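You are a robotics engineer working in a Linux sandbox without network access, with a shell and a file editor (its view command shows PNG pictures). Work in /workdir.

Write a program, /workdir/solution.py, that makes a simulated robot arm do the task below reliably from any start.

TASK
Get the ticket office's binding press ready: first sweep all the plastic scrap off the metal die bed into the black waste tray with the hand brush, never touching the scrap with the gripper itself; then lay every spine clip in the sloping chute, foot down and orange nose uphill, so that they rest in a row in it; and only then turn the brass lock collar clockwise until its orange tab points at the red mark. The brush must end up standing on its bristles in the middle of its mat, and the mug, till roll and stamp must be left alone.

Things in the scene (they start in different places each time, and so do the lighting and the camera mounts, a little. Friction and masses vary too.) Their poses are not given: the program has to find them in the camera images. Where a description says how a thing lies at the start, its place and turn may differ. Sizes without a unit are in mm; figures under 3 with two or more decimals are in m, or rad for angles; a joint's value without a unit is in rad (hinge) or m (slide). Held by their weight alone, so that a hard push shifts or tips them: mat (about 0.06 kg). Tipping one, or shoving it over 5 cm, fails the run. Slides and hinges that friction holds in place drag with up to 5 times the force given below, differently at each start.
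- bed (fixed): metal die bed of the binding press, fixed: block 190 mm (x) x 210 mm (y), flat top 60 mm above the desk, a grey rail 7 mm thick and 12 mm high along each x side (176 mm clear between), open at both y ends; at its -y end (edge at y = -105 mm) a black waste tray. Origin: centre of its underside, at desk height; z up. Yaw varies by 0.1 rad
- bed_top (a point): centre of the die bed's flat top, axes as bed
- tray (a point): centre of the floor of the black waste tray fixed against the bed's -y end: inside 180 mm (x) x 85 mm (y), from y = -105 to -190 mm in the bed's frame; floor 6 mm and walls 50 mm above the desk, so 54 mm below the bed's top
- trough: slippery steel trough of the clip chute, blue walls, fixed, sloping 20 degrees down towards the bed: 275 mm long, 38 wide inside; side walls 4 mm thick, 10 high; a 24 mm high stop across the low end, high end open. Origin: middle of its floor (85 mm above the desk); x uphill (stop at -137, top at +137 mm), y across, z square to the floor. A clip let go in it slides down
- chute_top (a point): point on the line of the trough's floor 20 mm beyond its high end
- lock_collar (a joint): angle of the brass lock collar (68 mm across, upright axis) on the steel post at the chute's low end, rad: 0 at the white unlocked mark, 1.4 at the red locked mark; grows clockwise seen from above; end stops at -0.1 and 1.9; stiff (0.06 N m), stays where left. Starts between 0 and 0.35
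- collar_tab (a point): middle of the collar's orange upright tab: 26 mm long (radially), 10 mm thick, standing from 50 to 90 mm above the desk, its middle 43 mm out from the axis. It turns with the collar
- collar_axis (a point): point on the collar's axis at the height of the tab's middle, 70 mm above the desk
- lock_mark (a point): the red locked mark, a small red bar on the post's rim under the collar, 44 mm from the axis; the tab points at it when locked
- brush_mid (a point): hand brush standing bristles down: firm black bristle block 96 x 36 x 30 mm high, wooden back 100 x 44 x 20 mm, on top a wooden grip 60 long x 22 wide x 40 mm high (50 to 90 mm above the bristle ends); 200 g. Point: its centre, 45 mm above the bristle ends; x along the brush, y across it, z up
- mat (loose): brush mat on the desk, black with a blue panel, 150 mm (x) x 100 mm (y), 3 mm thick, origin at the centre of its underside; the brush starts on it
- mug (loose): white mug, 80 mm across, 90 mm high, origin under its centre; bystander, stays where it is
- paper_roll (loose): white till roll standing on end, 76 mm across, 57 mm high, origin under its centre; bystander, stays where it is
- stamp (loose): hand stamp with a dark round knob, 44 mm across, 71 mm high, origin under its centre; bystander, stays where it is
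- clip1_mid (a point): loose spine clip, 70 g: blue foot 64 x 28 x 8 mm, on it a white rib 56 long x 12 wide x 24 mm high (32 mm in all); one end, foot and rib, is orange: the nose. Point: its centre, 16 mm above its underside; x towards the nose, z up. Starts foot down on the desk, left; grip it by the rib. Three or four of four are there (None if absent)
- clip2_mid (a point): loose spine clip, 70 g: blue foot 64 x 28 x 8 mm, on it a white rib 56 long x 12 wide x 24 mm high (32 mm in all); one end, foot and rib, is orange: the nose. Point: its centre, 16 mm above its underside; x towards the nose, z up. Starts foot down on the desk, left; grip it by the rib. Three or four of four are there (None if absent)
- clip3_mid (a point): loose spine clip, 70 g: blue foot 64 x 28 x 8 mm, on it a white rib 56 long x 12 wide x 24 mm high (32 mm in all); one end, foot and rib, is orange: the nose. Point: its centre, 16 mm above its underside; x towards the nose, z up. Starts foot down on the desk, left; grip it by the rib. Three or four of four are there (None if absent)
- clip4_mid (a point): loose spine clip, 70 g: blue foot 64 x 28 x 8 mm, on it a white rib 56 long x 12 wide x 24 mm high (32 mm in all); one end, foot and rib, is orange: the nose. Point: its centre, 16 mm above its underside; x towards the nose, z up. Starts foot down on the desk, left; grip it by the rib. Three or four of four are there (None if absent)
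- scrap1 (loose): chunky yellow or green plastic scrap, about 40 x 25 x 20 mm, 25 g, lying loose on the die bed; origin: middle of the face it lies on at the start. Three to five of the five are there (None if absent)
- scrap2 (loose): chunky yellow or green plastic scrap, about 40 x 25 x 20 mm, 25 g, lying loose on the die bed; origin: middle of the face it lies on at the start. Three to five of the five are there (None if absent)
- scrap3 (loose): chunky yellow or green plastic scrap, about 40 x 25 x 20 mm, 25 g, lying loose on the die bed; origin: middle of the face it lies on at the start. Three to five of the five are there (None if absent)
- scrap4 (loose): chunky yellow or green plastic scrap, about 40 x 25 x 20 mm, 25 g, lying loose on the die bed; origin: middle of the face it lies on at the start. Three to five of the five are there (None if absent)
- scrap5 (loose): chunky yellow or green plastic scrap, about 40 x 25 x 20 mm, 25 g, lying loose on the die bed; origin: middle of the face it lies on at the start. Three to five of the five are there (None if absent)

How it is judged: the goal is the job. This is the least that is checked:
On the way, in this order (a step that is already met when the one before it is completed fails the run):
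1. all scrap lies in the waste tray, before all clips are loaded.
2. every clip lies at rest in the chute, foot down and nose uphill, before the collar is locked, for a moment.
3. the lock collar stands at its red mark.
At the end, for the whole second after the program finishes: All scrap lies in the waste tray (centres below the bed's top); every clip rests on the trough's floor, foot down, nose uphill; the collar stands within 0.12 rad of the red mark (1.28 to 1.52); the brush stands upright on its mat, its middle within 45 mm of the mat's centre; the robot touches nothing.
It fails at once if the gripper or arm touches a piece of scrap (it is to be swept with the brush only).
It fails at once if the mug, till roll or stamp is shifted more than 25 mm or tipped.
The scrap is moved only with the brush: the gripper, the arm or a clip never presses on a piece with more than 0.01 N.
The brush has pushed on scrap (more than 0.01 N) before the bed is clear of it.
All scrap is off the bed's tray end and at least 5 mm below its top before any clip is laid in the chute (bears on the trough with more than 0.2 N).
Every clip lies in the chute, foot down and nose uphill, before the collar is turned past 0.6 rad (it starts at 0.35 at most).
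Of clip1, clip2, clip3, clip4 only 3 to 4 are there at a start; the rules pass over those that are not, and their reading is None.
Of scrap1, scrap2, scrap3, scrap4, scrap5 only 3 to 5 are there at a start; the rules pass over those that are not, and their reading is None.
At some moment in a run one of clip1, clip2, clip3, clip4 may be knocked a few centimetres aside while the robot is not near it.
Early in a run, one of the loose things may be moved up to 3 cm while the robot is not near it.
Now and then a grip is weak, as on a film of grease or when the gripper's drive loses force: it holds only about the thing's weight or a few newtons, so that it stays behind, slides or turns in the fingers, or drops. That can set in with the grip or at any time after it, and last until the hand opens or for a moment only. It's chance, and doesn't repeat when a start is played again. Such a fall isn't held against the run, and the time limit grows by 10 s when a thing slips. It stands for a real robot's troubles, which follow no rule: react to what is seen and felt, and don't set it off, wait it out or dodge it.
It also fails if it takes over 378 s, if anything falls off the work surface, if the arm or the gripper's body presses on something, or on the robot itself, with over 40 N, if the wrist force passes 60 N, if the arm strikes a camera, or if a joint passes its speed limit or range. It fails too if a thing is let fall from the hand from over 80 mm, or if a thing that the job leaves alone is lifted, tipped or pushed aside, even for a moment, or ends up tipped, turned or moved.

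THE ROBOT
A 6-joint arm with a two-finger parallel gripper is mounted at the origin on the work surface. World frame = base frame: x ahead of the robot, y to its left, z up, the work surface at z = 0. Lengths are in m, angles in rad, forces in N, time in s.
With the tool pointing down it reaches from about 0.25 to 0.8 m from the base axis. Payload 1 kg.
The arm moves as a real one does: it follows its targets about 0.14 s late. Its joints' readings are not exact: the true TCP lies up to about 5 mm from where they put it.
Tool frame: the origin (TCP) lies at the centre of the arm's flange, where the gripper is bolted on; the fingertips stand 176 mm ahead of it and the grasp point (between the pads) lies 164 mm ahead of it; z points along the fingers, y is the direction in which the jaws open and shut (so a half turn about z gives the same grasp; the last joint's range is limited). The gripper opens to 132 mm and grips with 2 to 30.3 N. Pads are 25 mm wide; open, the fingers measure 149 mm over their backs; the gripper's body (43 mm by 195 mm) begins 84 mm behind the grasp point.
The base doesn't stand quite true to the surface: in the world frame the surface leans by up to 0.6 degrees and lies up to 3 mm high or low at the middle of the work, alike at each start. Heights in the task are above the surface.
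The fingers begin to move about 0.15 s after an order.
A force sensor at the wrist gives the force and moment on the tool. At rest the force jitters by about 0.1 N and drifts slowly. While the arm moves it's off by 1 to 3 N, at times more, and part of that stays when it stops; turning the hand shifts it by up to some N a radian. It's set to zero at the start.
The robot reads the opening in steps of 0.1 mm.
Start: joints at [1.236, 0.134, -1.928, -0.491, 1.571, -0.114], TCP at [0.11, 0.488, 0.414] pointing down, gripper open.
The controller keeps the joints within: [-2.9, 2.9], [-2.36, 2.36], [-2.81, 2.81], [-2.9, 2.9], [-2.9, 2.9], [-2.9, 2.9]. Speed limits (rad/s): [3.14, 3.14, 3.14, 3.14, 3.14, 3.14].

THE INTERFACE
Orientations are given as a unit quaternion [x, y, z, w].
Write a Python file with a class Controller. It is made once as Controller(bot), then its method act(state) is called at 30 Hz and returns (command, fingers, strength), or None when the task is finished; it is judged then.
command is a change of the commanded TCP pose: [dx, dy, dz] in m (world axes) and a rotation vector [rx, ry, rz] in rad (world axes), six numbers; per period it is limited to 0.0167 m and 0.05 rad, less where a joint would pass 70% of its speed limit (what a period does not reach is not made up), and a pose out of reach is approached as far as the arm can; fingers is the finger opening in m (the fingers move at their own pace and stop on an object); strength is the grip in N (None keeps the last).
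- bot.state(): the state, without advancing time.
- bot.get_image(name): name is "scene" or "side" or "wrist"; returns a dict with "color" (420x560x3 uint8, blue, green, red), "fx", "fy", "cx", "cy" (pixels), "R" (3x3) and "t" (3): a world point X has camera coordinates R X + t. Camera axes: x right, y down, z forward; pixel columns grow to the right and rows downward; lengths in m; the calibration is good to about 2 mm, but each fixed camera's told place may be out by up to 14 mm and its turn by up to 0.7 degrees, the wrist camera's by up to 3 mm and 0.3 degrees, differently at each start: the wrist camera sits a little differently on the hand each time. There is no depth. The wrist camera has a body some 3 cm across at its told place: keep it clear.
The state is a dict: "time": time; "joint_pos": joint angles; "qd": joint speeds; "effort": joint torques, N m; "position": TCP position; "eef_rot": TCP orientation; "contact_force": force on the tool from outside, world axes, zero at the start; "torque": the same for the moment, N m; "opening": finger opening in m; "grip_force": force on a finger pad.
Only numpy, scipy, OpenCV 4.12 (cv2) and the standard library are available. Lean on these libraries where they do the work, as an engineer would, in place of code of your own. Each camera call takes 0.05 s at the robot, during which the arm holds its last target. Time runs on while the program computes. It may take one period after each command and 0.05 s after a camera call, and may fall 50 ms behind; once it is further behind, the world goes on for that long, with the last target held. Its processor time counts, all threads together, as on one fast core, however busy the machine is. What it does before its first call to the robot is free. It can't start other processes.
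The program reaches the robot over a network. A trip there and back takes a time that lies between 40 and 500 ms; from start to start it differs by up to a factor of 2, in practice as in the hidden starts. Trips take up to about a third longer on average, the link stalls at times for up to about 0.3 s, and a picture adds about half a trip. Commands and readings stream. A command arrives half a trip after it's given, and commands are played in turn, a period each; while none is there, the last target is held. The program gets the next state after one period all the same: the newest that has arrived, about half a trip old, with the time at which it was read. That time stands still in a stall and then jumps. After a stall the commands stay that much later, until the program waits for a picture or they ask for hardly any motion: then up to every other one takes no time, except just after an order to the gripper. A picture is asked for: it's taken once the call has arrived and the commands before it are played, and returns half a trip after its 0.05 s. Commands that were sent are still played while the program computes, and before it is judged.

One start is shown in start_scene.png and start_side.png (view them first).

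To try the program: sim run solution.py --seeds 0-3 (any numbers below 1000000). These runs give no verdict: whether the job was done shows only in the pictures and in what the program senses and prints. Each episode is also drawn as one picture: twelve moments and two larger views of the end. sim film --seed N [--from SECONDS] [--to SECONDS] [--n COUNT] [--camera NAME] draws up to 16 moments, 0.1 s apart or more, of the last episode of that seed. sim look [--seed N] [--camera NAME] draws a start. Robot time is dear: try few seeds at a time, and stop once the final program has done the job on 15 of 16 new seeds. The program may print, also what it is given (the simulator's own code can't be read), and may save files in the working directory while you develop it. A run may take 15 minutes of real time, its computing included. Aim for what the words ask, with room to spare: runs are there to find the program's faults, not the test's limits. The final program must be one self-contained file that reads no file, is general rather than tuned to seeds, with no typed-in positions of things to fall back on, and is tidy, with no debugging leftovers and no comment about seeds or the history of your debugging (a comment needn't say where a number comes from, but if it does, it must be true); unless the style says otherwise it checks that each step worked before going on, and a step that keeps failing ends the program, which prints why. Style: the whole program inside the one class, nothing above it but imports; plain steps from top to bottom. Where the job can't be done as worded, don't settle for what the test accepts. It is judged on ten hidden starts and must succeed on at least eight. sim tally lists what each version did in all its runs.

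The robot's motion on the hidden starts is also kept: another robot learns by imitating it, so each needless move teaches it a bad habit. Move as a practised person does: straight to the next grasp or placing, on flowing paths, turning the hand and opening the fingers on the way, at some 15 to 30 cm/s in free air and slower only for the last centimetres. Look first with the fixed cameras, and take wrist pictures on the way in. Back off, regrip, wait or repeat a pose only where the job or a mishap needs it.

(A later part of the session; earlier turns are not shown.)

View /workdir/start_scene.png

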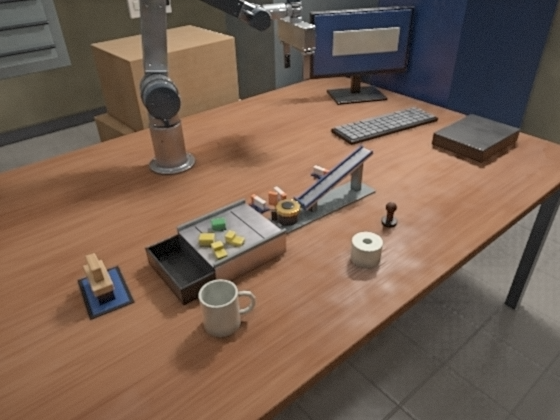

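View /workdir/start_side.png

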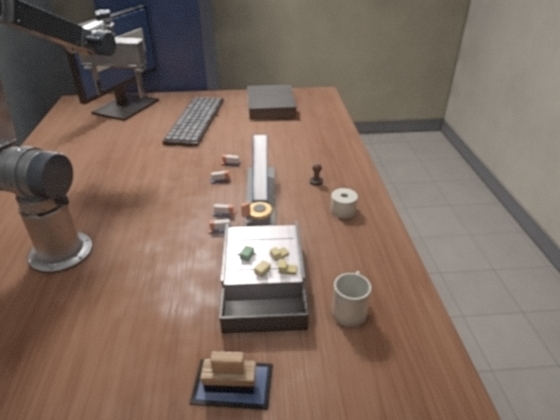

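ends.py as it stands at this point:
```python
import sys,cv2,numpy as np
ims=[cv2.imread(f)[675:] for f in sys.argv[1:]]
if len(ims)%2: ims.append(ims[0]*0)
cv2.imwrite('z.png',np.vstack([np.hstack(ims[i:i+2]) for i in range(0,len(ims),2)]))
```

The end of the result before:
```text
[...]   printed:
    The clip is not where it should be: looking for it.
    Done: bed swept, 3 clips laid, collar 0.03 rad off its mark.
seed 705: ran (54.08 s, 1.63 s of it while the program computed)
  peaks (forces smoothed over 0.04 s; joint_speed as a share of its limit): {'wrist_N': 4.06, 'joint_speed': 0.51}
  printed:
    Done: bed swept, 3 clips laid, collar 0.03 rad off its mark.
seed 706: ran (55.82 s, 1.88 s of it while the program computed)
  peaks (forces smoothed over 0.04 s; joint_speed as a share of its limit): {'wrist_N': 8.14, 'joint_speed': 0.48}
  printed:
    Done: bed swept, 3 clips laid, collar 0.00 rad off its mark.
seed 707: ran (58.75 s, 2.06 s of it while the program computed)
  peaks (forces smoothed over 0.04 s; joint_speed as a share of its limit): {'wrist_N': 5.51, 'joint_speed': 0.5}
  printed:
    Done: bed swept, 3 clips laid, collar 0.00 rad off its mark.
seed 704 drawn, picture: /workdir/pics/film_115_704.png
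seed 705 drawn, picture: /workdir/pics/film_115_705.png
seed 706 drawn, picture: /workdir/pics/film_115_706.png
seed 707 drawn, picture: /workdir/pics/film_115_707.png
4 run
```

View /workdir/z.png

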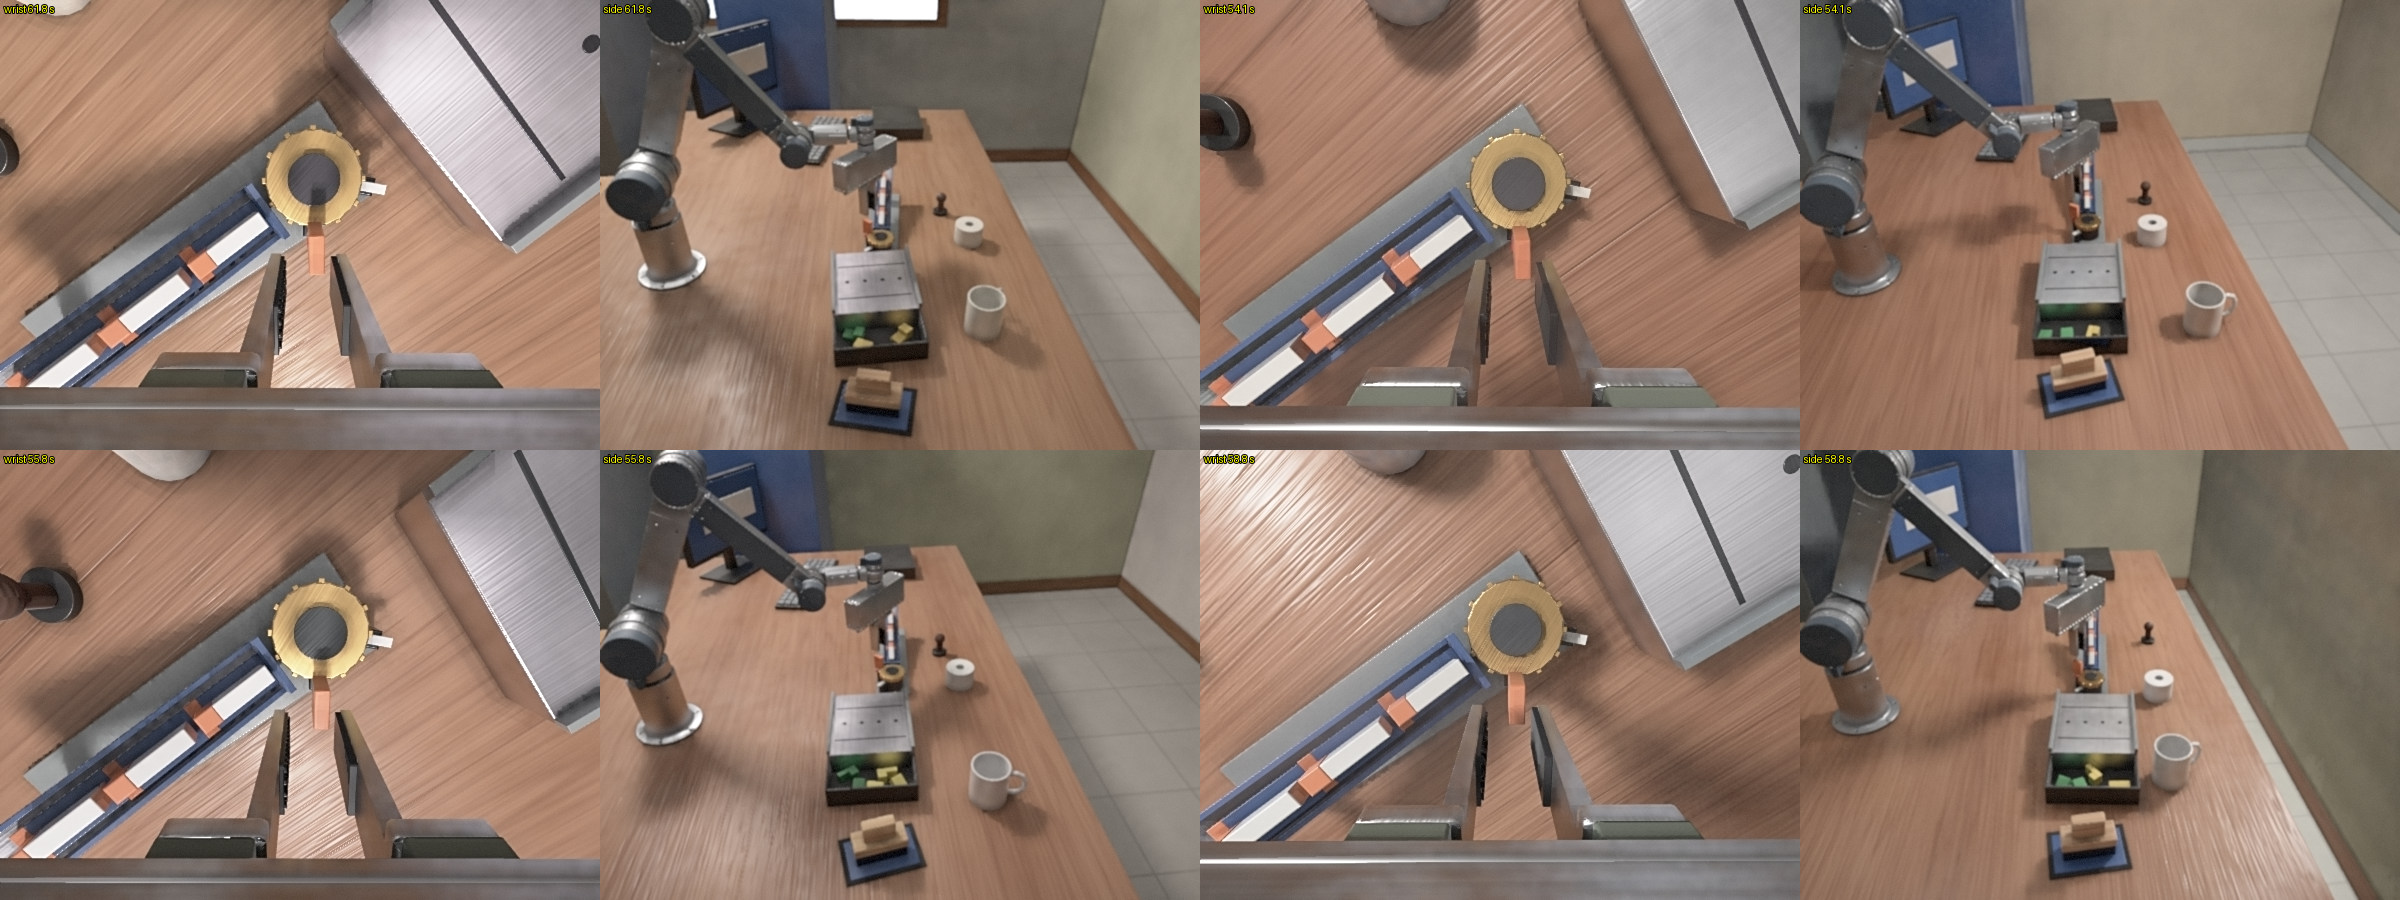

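```bash
cd /workdir && cat > starts.py <<'E'
import sys,subprocess,cv2,numpy as np,re
rows=[]
for s in sys.argv[1:]:
    t=[]
    for cam,(x0,y0) in (('side',(.28,.26)),('scene',(.42,.28))):
        o=subprocess.run(['sim','look','--seed',s,'--camera',cam],capture_output=True,text=True).stdout
        im=cv2.imread(re.search(r'/\S+\.png',o).group()); h,w=im.shape[:2]
        t.append(cv2.resize(im[int(y0*h):int((y0+.34)*h),int(x0*w):int((x0+.34)*w)],(480,360),interpolation=cv2.INTER_CUBIC))
    r=np.hstack(t); cv2.putText(r,s,(5,25),0,.9,(0,255,255),2); rows.append(r)
if len(rows)%2: rows.append(rows[0]*0)
cv2.imwrite('z.png',np.vstack([np.hstack(rows[i:i+2]) for i in range(0,len(rows),2)]))
E
python3 starts.py 701 702 703 704 705 706 707; sim film --seed 704 --from 21 --to 53 --n 16 --camera wrist; cp $(ls -t pics/part_* | head -1) z1.png
```

View /workdir/z.png

View /workdir/z1.png

```text
picture: /workdir/pics/part_12_704.png
```

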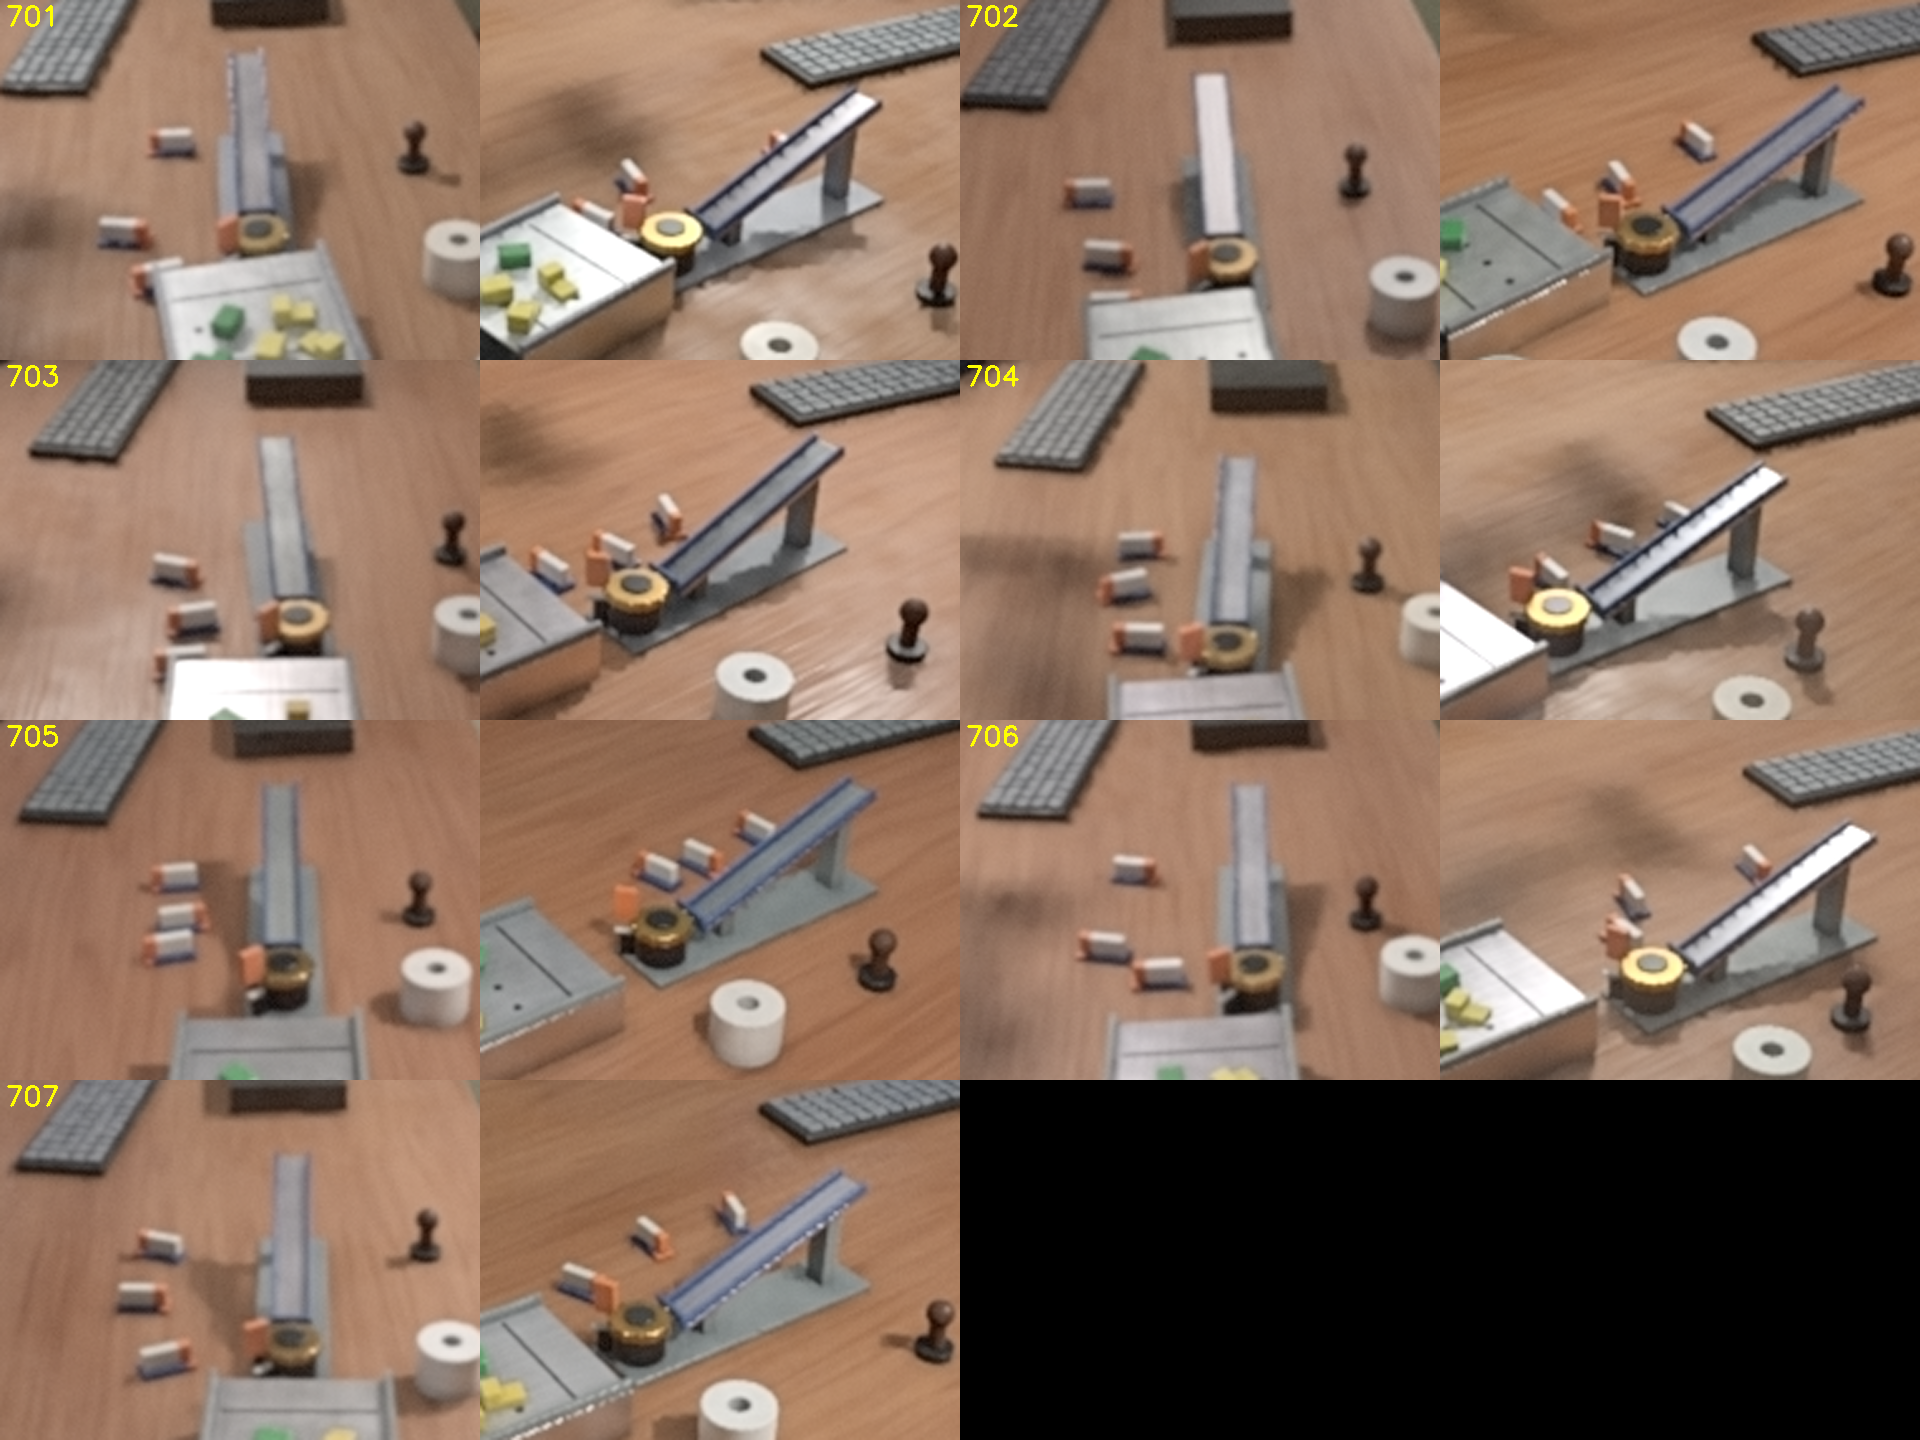

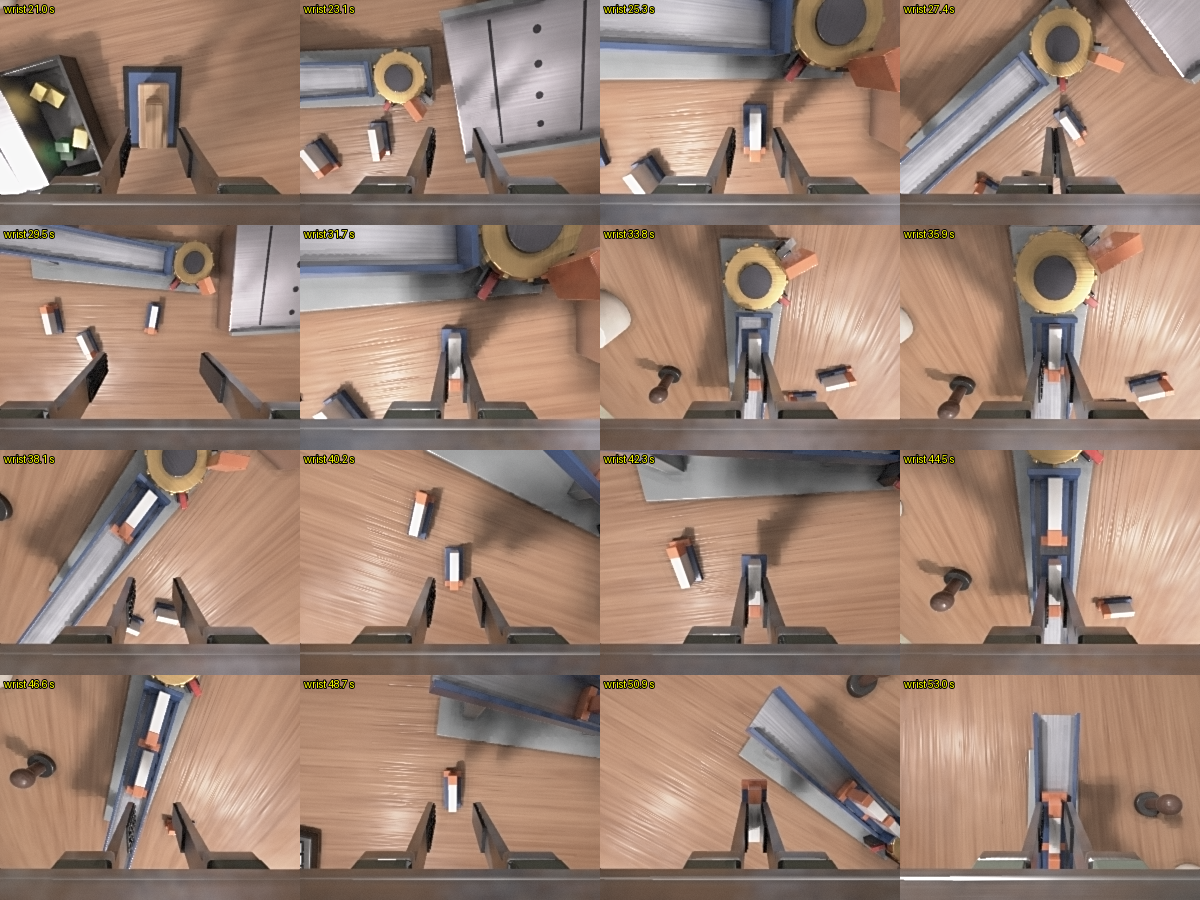

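```bash
cd /workdir && sim run solution.py --seeds 708-711; python3 ends.py $(ls pics/film_*_70[89].png pics/film_*_71[01].png)
```

View /workdir/z.png

```text
seed 708: ran (57.56 s, 2.16 s of it while the program computed)
  peaks (forces smoothed over 0.04 s; joint_speed as a share of its limit): {'wrist_N': 9.71, 'joint_speed': 0.53}
  printed:
    Done: bed swept, 3 clips laid, collar 0.04 rad off its mark.
seed 709: ran (60.74 s, 1.96 s of it while the program computed)
  peaks (forces smoothed over 0.04 s; joint_speed as a share of its limit): {'wrist_N': 12.32, 'joint_speed': 0.51}
  printed:
    Done: bed swept, 4 clips laid, collar 0.00 rad off its mark.
seed 710: ran (63.19 s, 2.17 s of it while the program computed)
  peaks (forces smoothed over 0.04 s; joint_speed as a share of its limit): {'wrist_N': 10.94, 'joint_speed': 0.5}
  printed:
    Done: bed swept, 4 clips laid, collar 0.02 rad off its mark.
seed 711: ran (64.87 s, 2.3 s of it while the program computed)
  peaks (forces smoothed over 0.04 s; joint_speed as a share of its limit): {'wrist_N': 4.94, 'joint_speed': 0.48}
  printed:
    Done: bed swept, 4 clips laid, collar 0.01 rad off its mark.
seed 708 drawn, picture: /workdir/pics/film_119_708.png
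seed 709 drawn, picture: /workdir/pics/film_119_709.png
seed 710 drawn, picture: /workdir/pics/film_119_710.png
seed 711 drawn, picture: /workdir/pics/film_119_711.png
4 run
```

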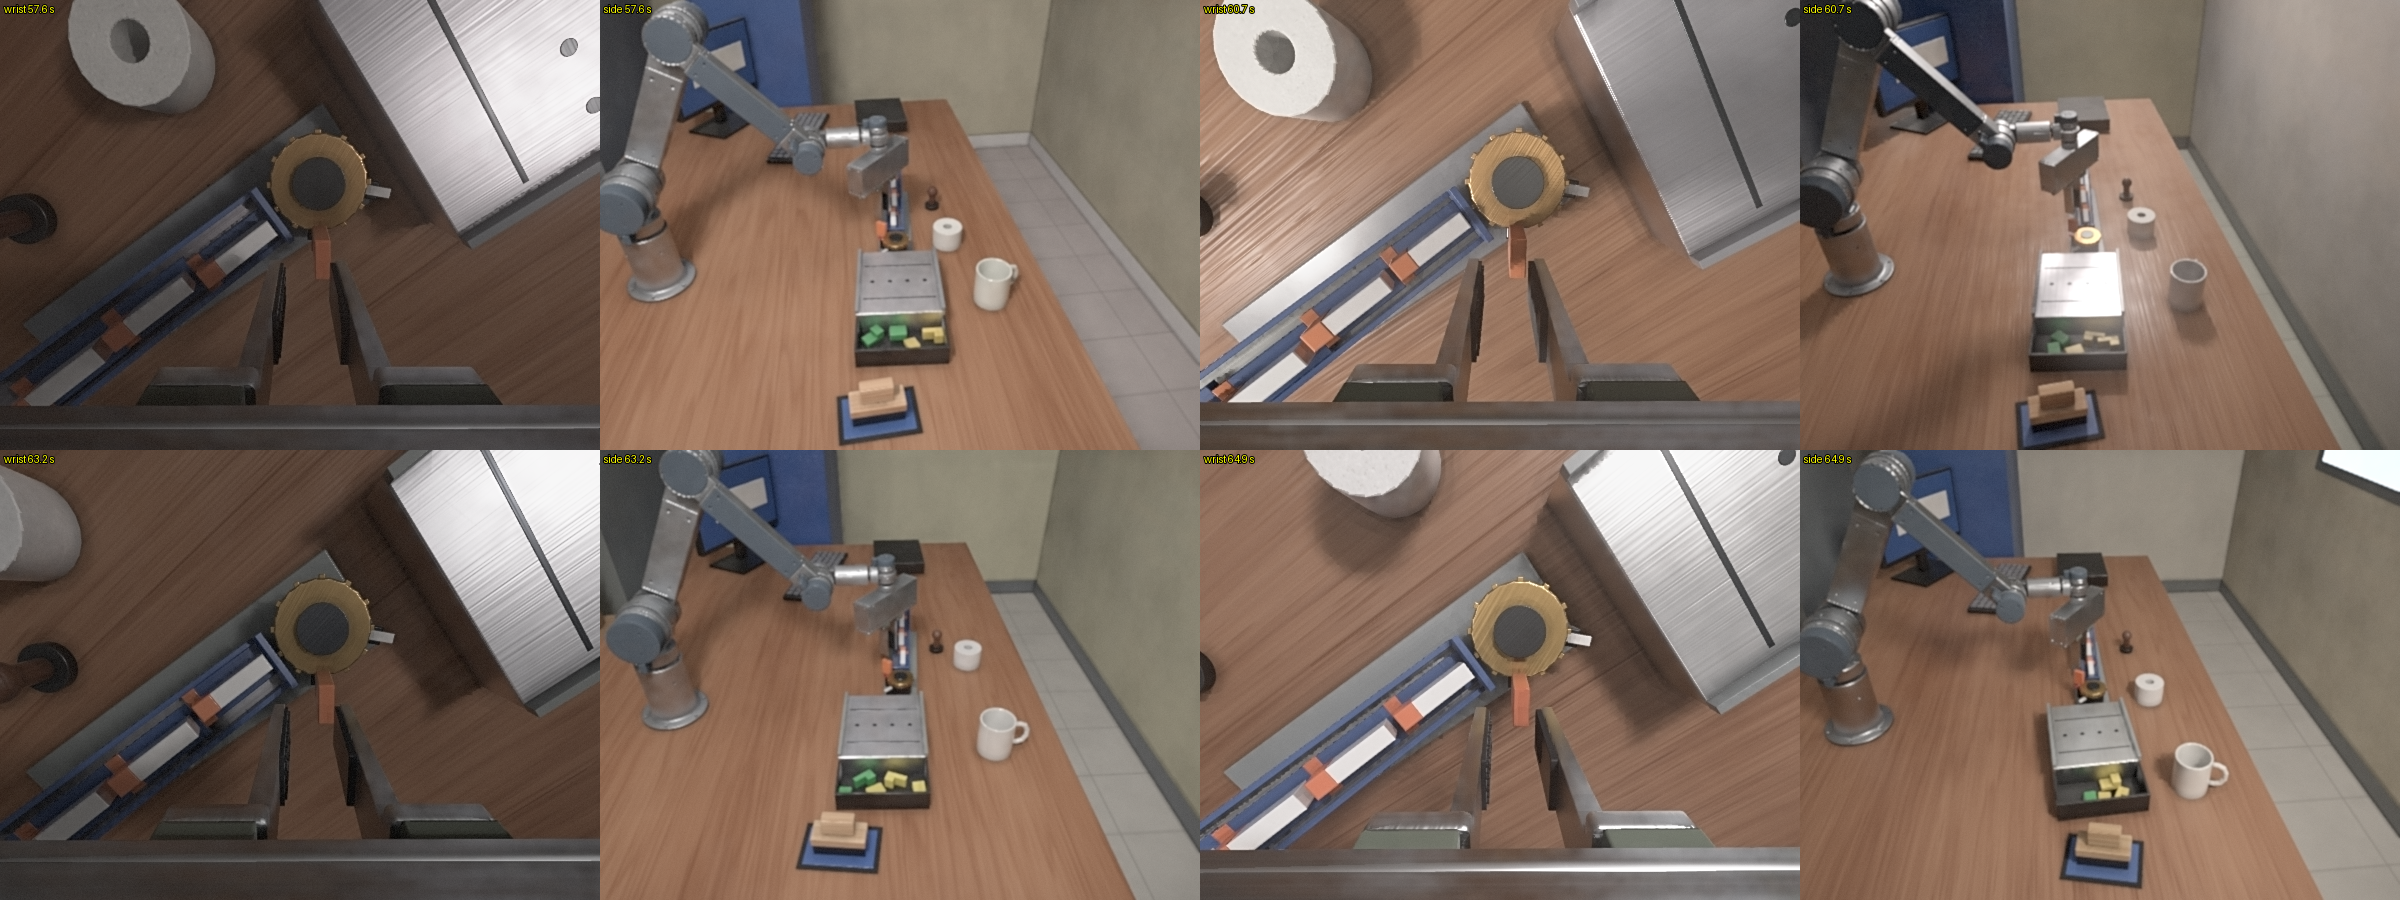

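```bash
cd /workdir && sim run solution.py --seeds 712-715; python3 ends.py $(ls pics/film_*_71[2-5].png)
```

View /workdir/z.png

```text
seed 712: ran (54.01 s, 1.87 s of it while the program computed)
  peaks (forces smoothed over 0.04 s; joint_speed as a share of its limit): {'wrist_N': 7.16, 'joint_speed': 0.52}
  printed:
    Done: bed swept, 3 clips laid, collar 0.00 rad off its mark.
seed 713: ran (78.56 s, 5.1 s of it while the program computed)
  peaks (forces smoothed over 0.04 s; joint_speed as a share of its limit): {'wrist_N': 8.22, 'joint_speed': 0.54}
  printed:
    The brush is not where it should be: looking for it.
    Done: bed swept, 4 clips laid, collar 0.04 rad off its mark.
seed 714: ran (68.03 s, 2.44 s of it while the program computed)
  peaks (forces smoothed over 0.04 s; joint_speed as a share of its limit): {'wrist_N': 9.24, 'joint_speed': 0.5}
  printed:
    Done: bed swept, 4 clips laid, collar 0.03 rad off its mark.
seed 715: ran (54.16 s, 2.02 s of it while the program computed)
  peaks (forces smoothed over 0.04 s; joint_speed as a share of its limit): {'wrist_N': 10.46, 'joint_speed': 0.46}
  printed:
    Done: bed swept, 3 clips laid, collar 0.02 rad off its mark.
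seed 712 drawn, picture: /workdir/pics/film_123_712.png
seed 713 drawn, picture: /workdir/pics/film_123_713.png
seed 714 drawn, picture: /workdir/pics/film_123_714.png
seed 715 drawn, picture: /workdir/pics/film_123_715.png
4 run
```

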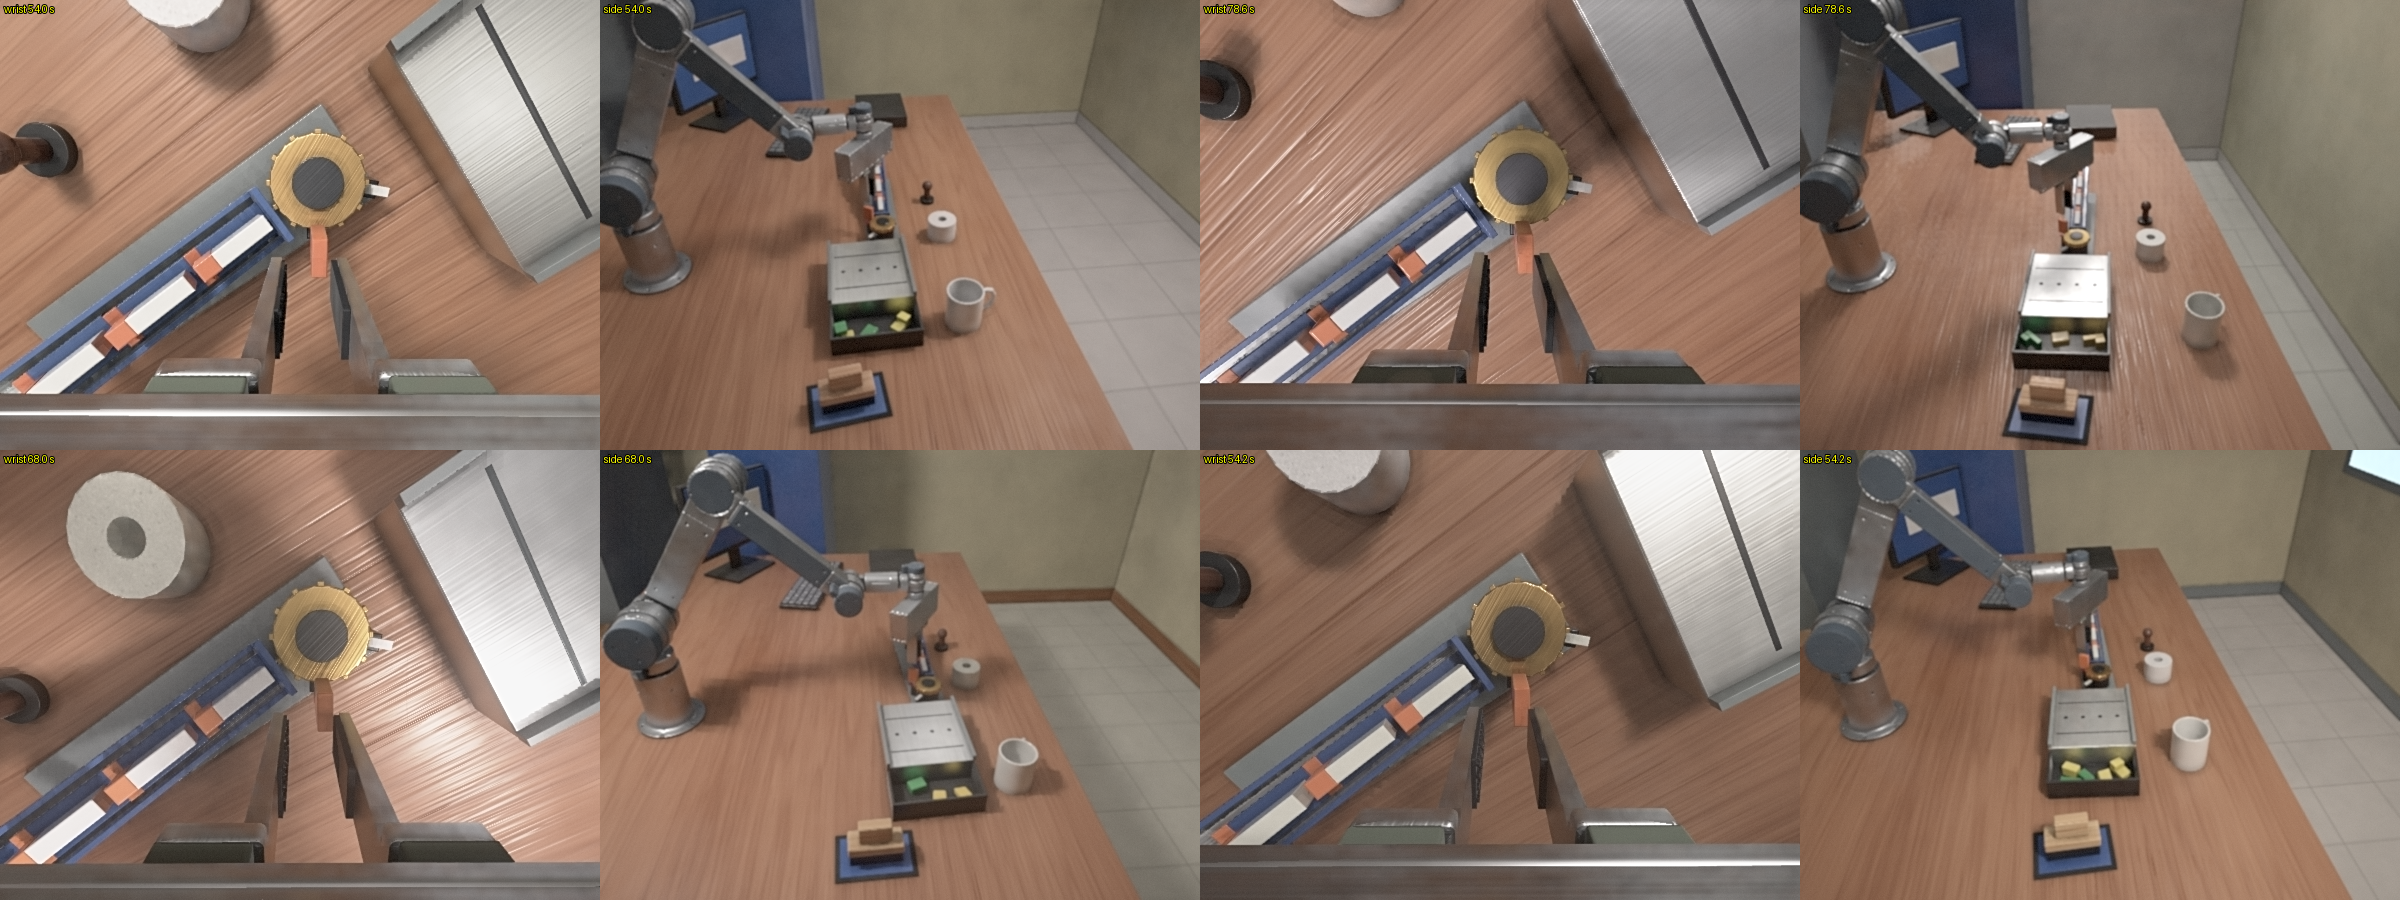

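```bash
cd /workdir && python3 starts.py 708 712 715; sim film --seed 713 --from 6 --to 24 --n 12 --camera wrist; A=$(ls -t pics/part_* | head -1); sim film --seed 700 --from 20 --to 56 --n 16 --camera wrist; B=$(ls -t pics/part_* | head -1); python3 -c "
import cv2,numpy as np; cv2.imwrite('z1.png',np.vstack([cv2.imread('$A'),cv2.imread('$B')]))"; md5sum solution.py; wc -l solution.py; grep -nE "seed|open\(|pickle|TODO|debug" solution.py; grep -nE "^[a-zA-Z]" solution.py; grep -n "print(" solution.py; sim tally | tail -30
```

View /workdir/z.png

View /workdir/z1.png

```text
picture: /workdir/pics/part_13_713.png
picture: /workdir/pics/part_14_700.png
921db197eb3b30b3eefeb74bb2023ed3  solution.py
1036 solution.py
1:import cv2
2:import numpy as np
3:from scipy.spatial.transform import Rotation
6:class Controller:
56:            print('Stopped:', reason)
66:        print(f'Done: bed swept, {self.loaded} clips laid, collar {abs(self.tab - self.LOCKED):.2f} rad off its mark.')
339:        print(f'The {name} is not where it should be: looking for it.')
678:            print('The grip is weak: taking it anew.')
versions 1-15: 48 runs
version 16, solution.py: 4 runs, on seeds 200-203; peak wrist force 46 N, highest fall 24 mm, largest shift of a thing to be left alone 0 mm
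version 17, dev.py: 1 runs, on seeds 200; peak wrist force 4 N, highest fall 14 mm, largest shift of a thing to be left alone 0 mm
version 18, dev.py: 3 runs, on seeds 200,300-301; peak wrist force 11 N, highest fall 25 mm, largest shift of a thing to be left alone 0 mm
version 19, solution.py: 4 runs, on seeds 300-303; peak wrist force 11 N, highest fall 25 mm, largest shift of a thing to be left alone 0 mm
version 20, solution.py: 2 runs, on seeds 300-301; peak wrist force 11 N, highest fall 25 mm, largest shift of a thing to be left alone 0 mm
version 21, solution.py: 16 runs, on seeds 400-415; peak wrist force 11 N, highest fall 26 mm, largest shift of a thing to be left alone 0 mm
version 22, dev.py: 1 runs, on seeds 413; peak wrist force 11 N, highest fall 23 mm, largest shift of a thing to be left alone 0 mm
version 23, solution.py: 12 runs, on seeds 500-511; peak wrist force 11 N, highest fall 25 mm, largest shift of a thing to be left alone 0 mm
version 24, dev.py: 1 runs, on seeds 510; peak wrist force 4 N, highest fall 21 mm, largest shift of a thing to be left alone 0 mm
version 25, solution.py: 13 runs, on seeds 510,600-611; peak wrist force 55 N, highest fall 25 mm, largest shift of a thing to be left alone 0 mm
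version 26, dev.py: 1 runs, on seeds 611; peak wrist force 63 N, highest fall 18 mm, largest shift of a thing to be left alone 0 mm
version 27, solution.py as it stands: 17 runs, on seeds 611,700-715; peak wrist force 21 N, highest fall 29 mm, largest shift of a thing to be left alone 0 mm
```

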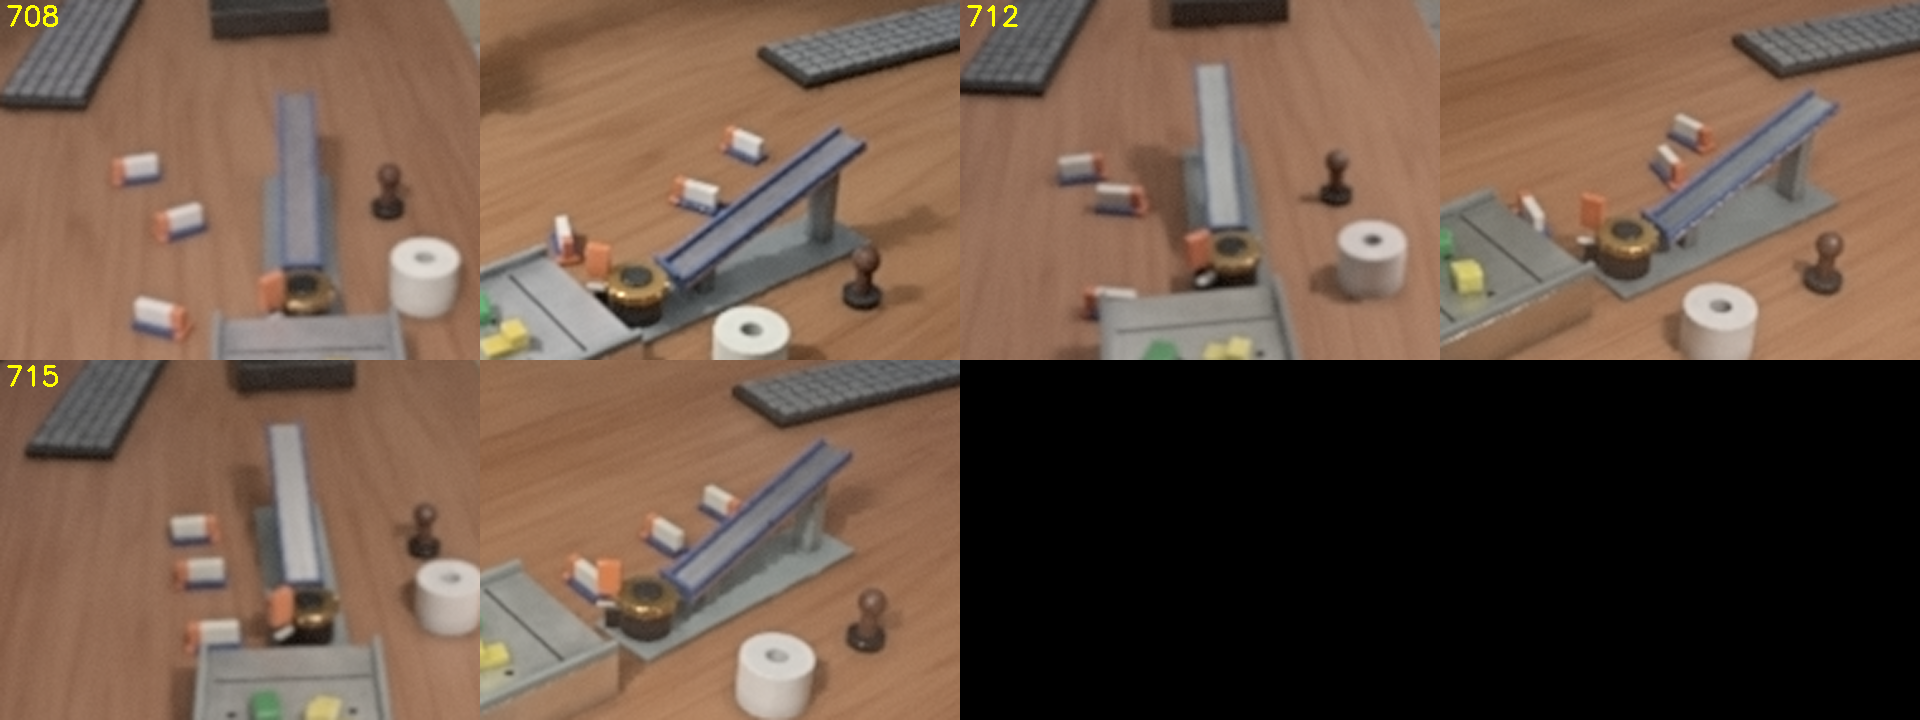

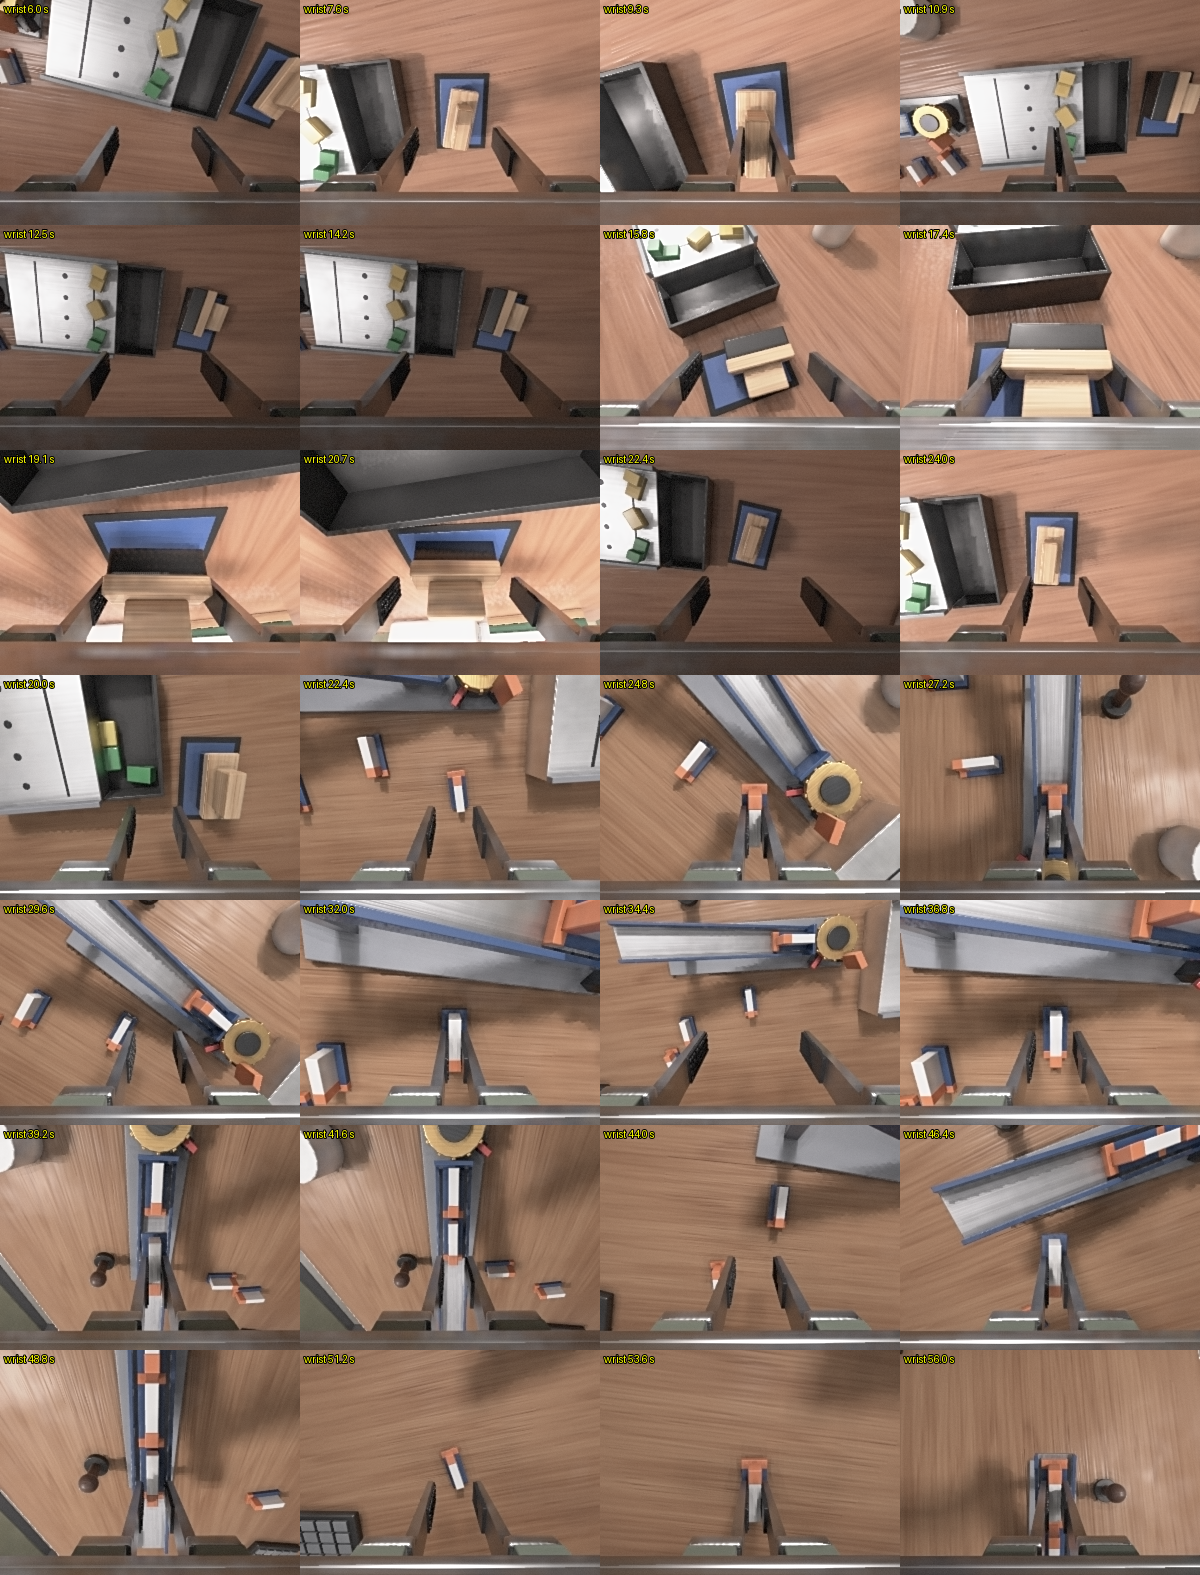

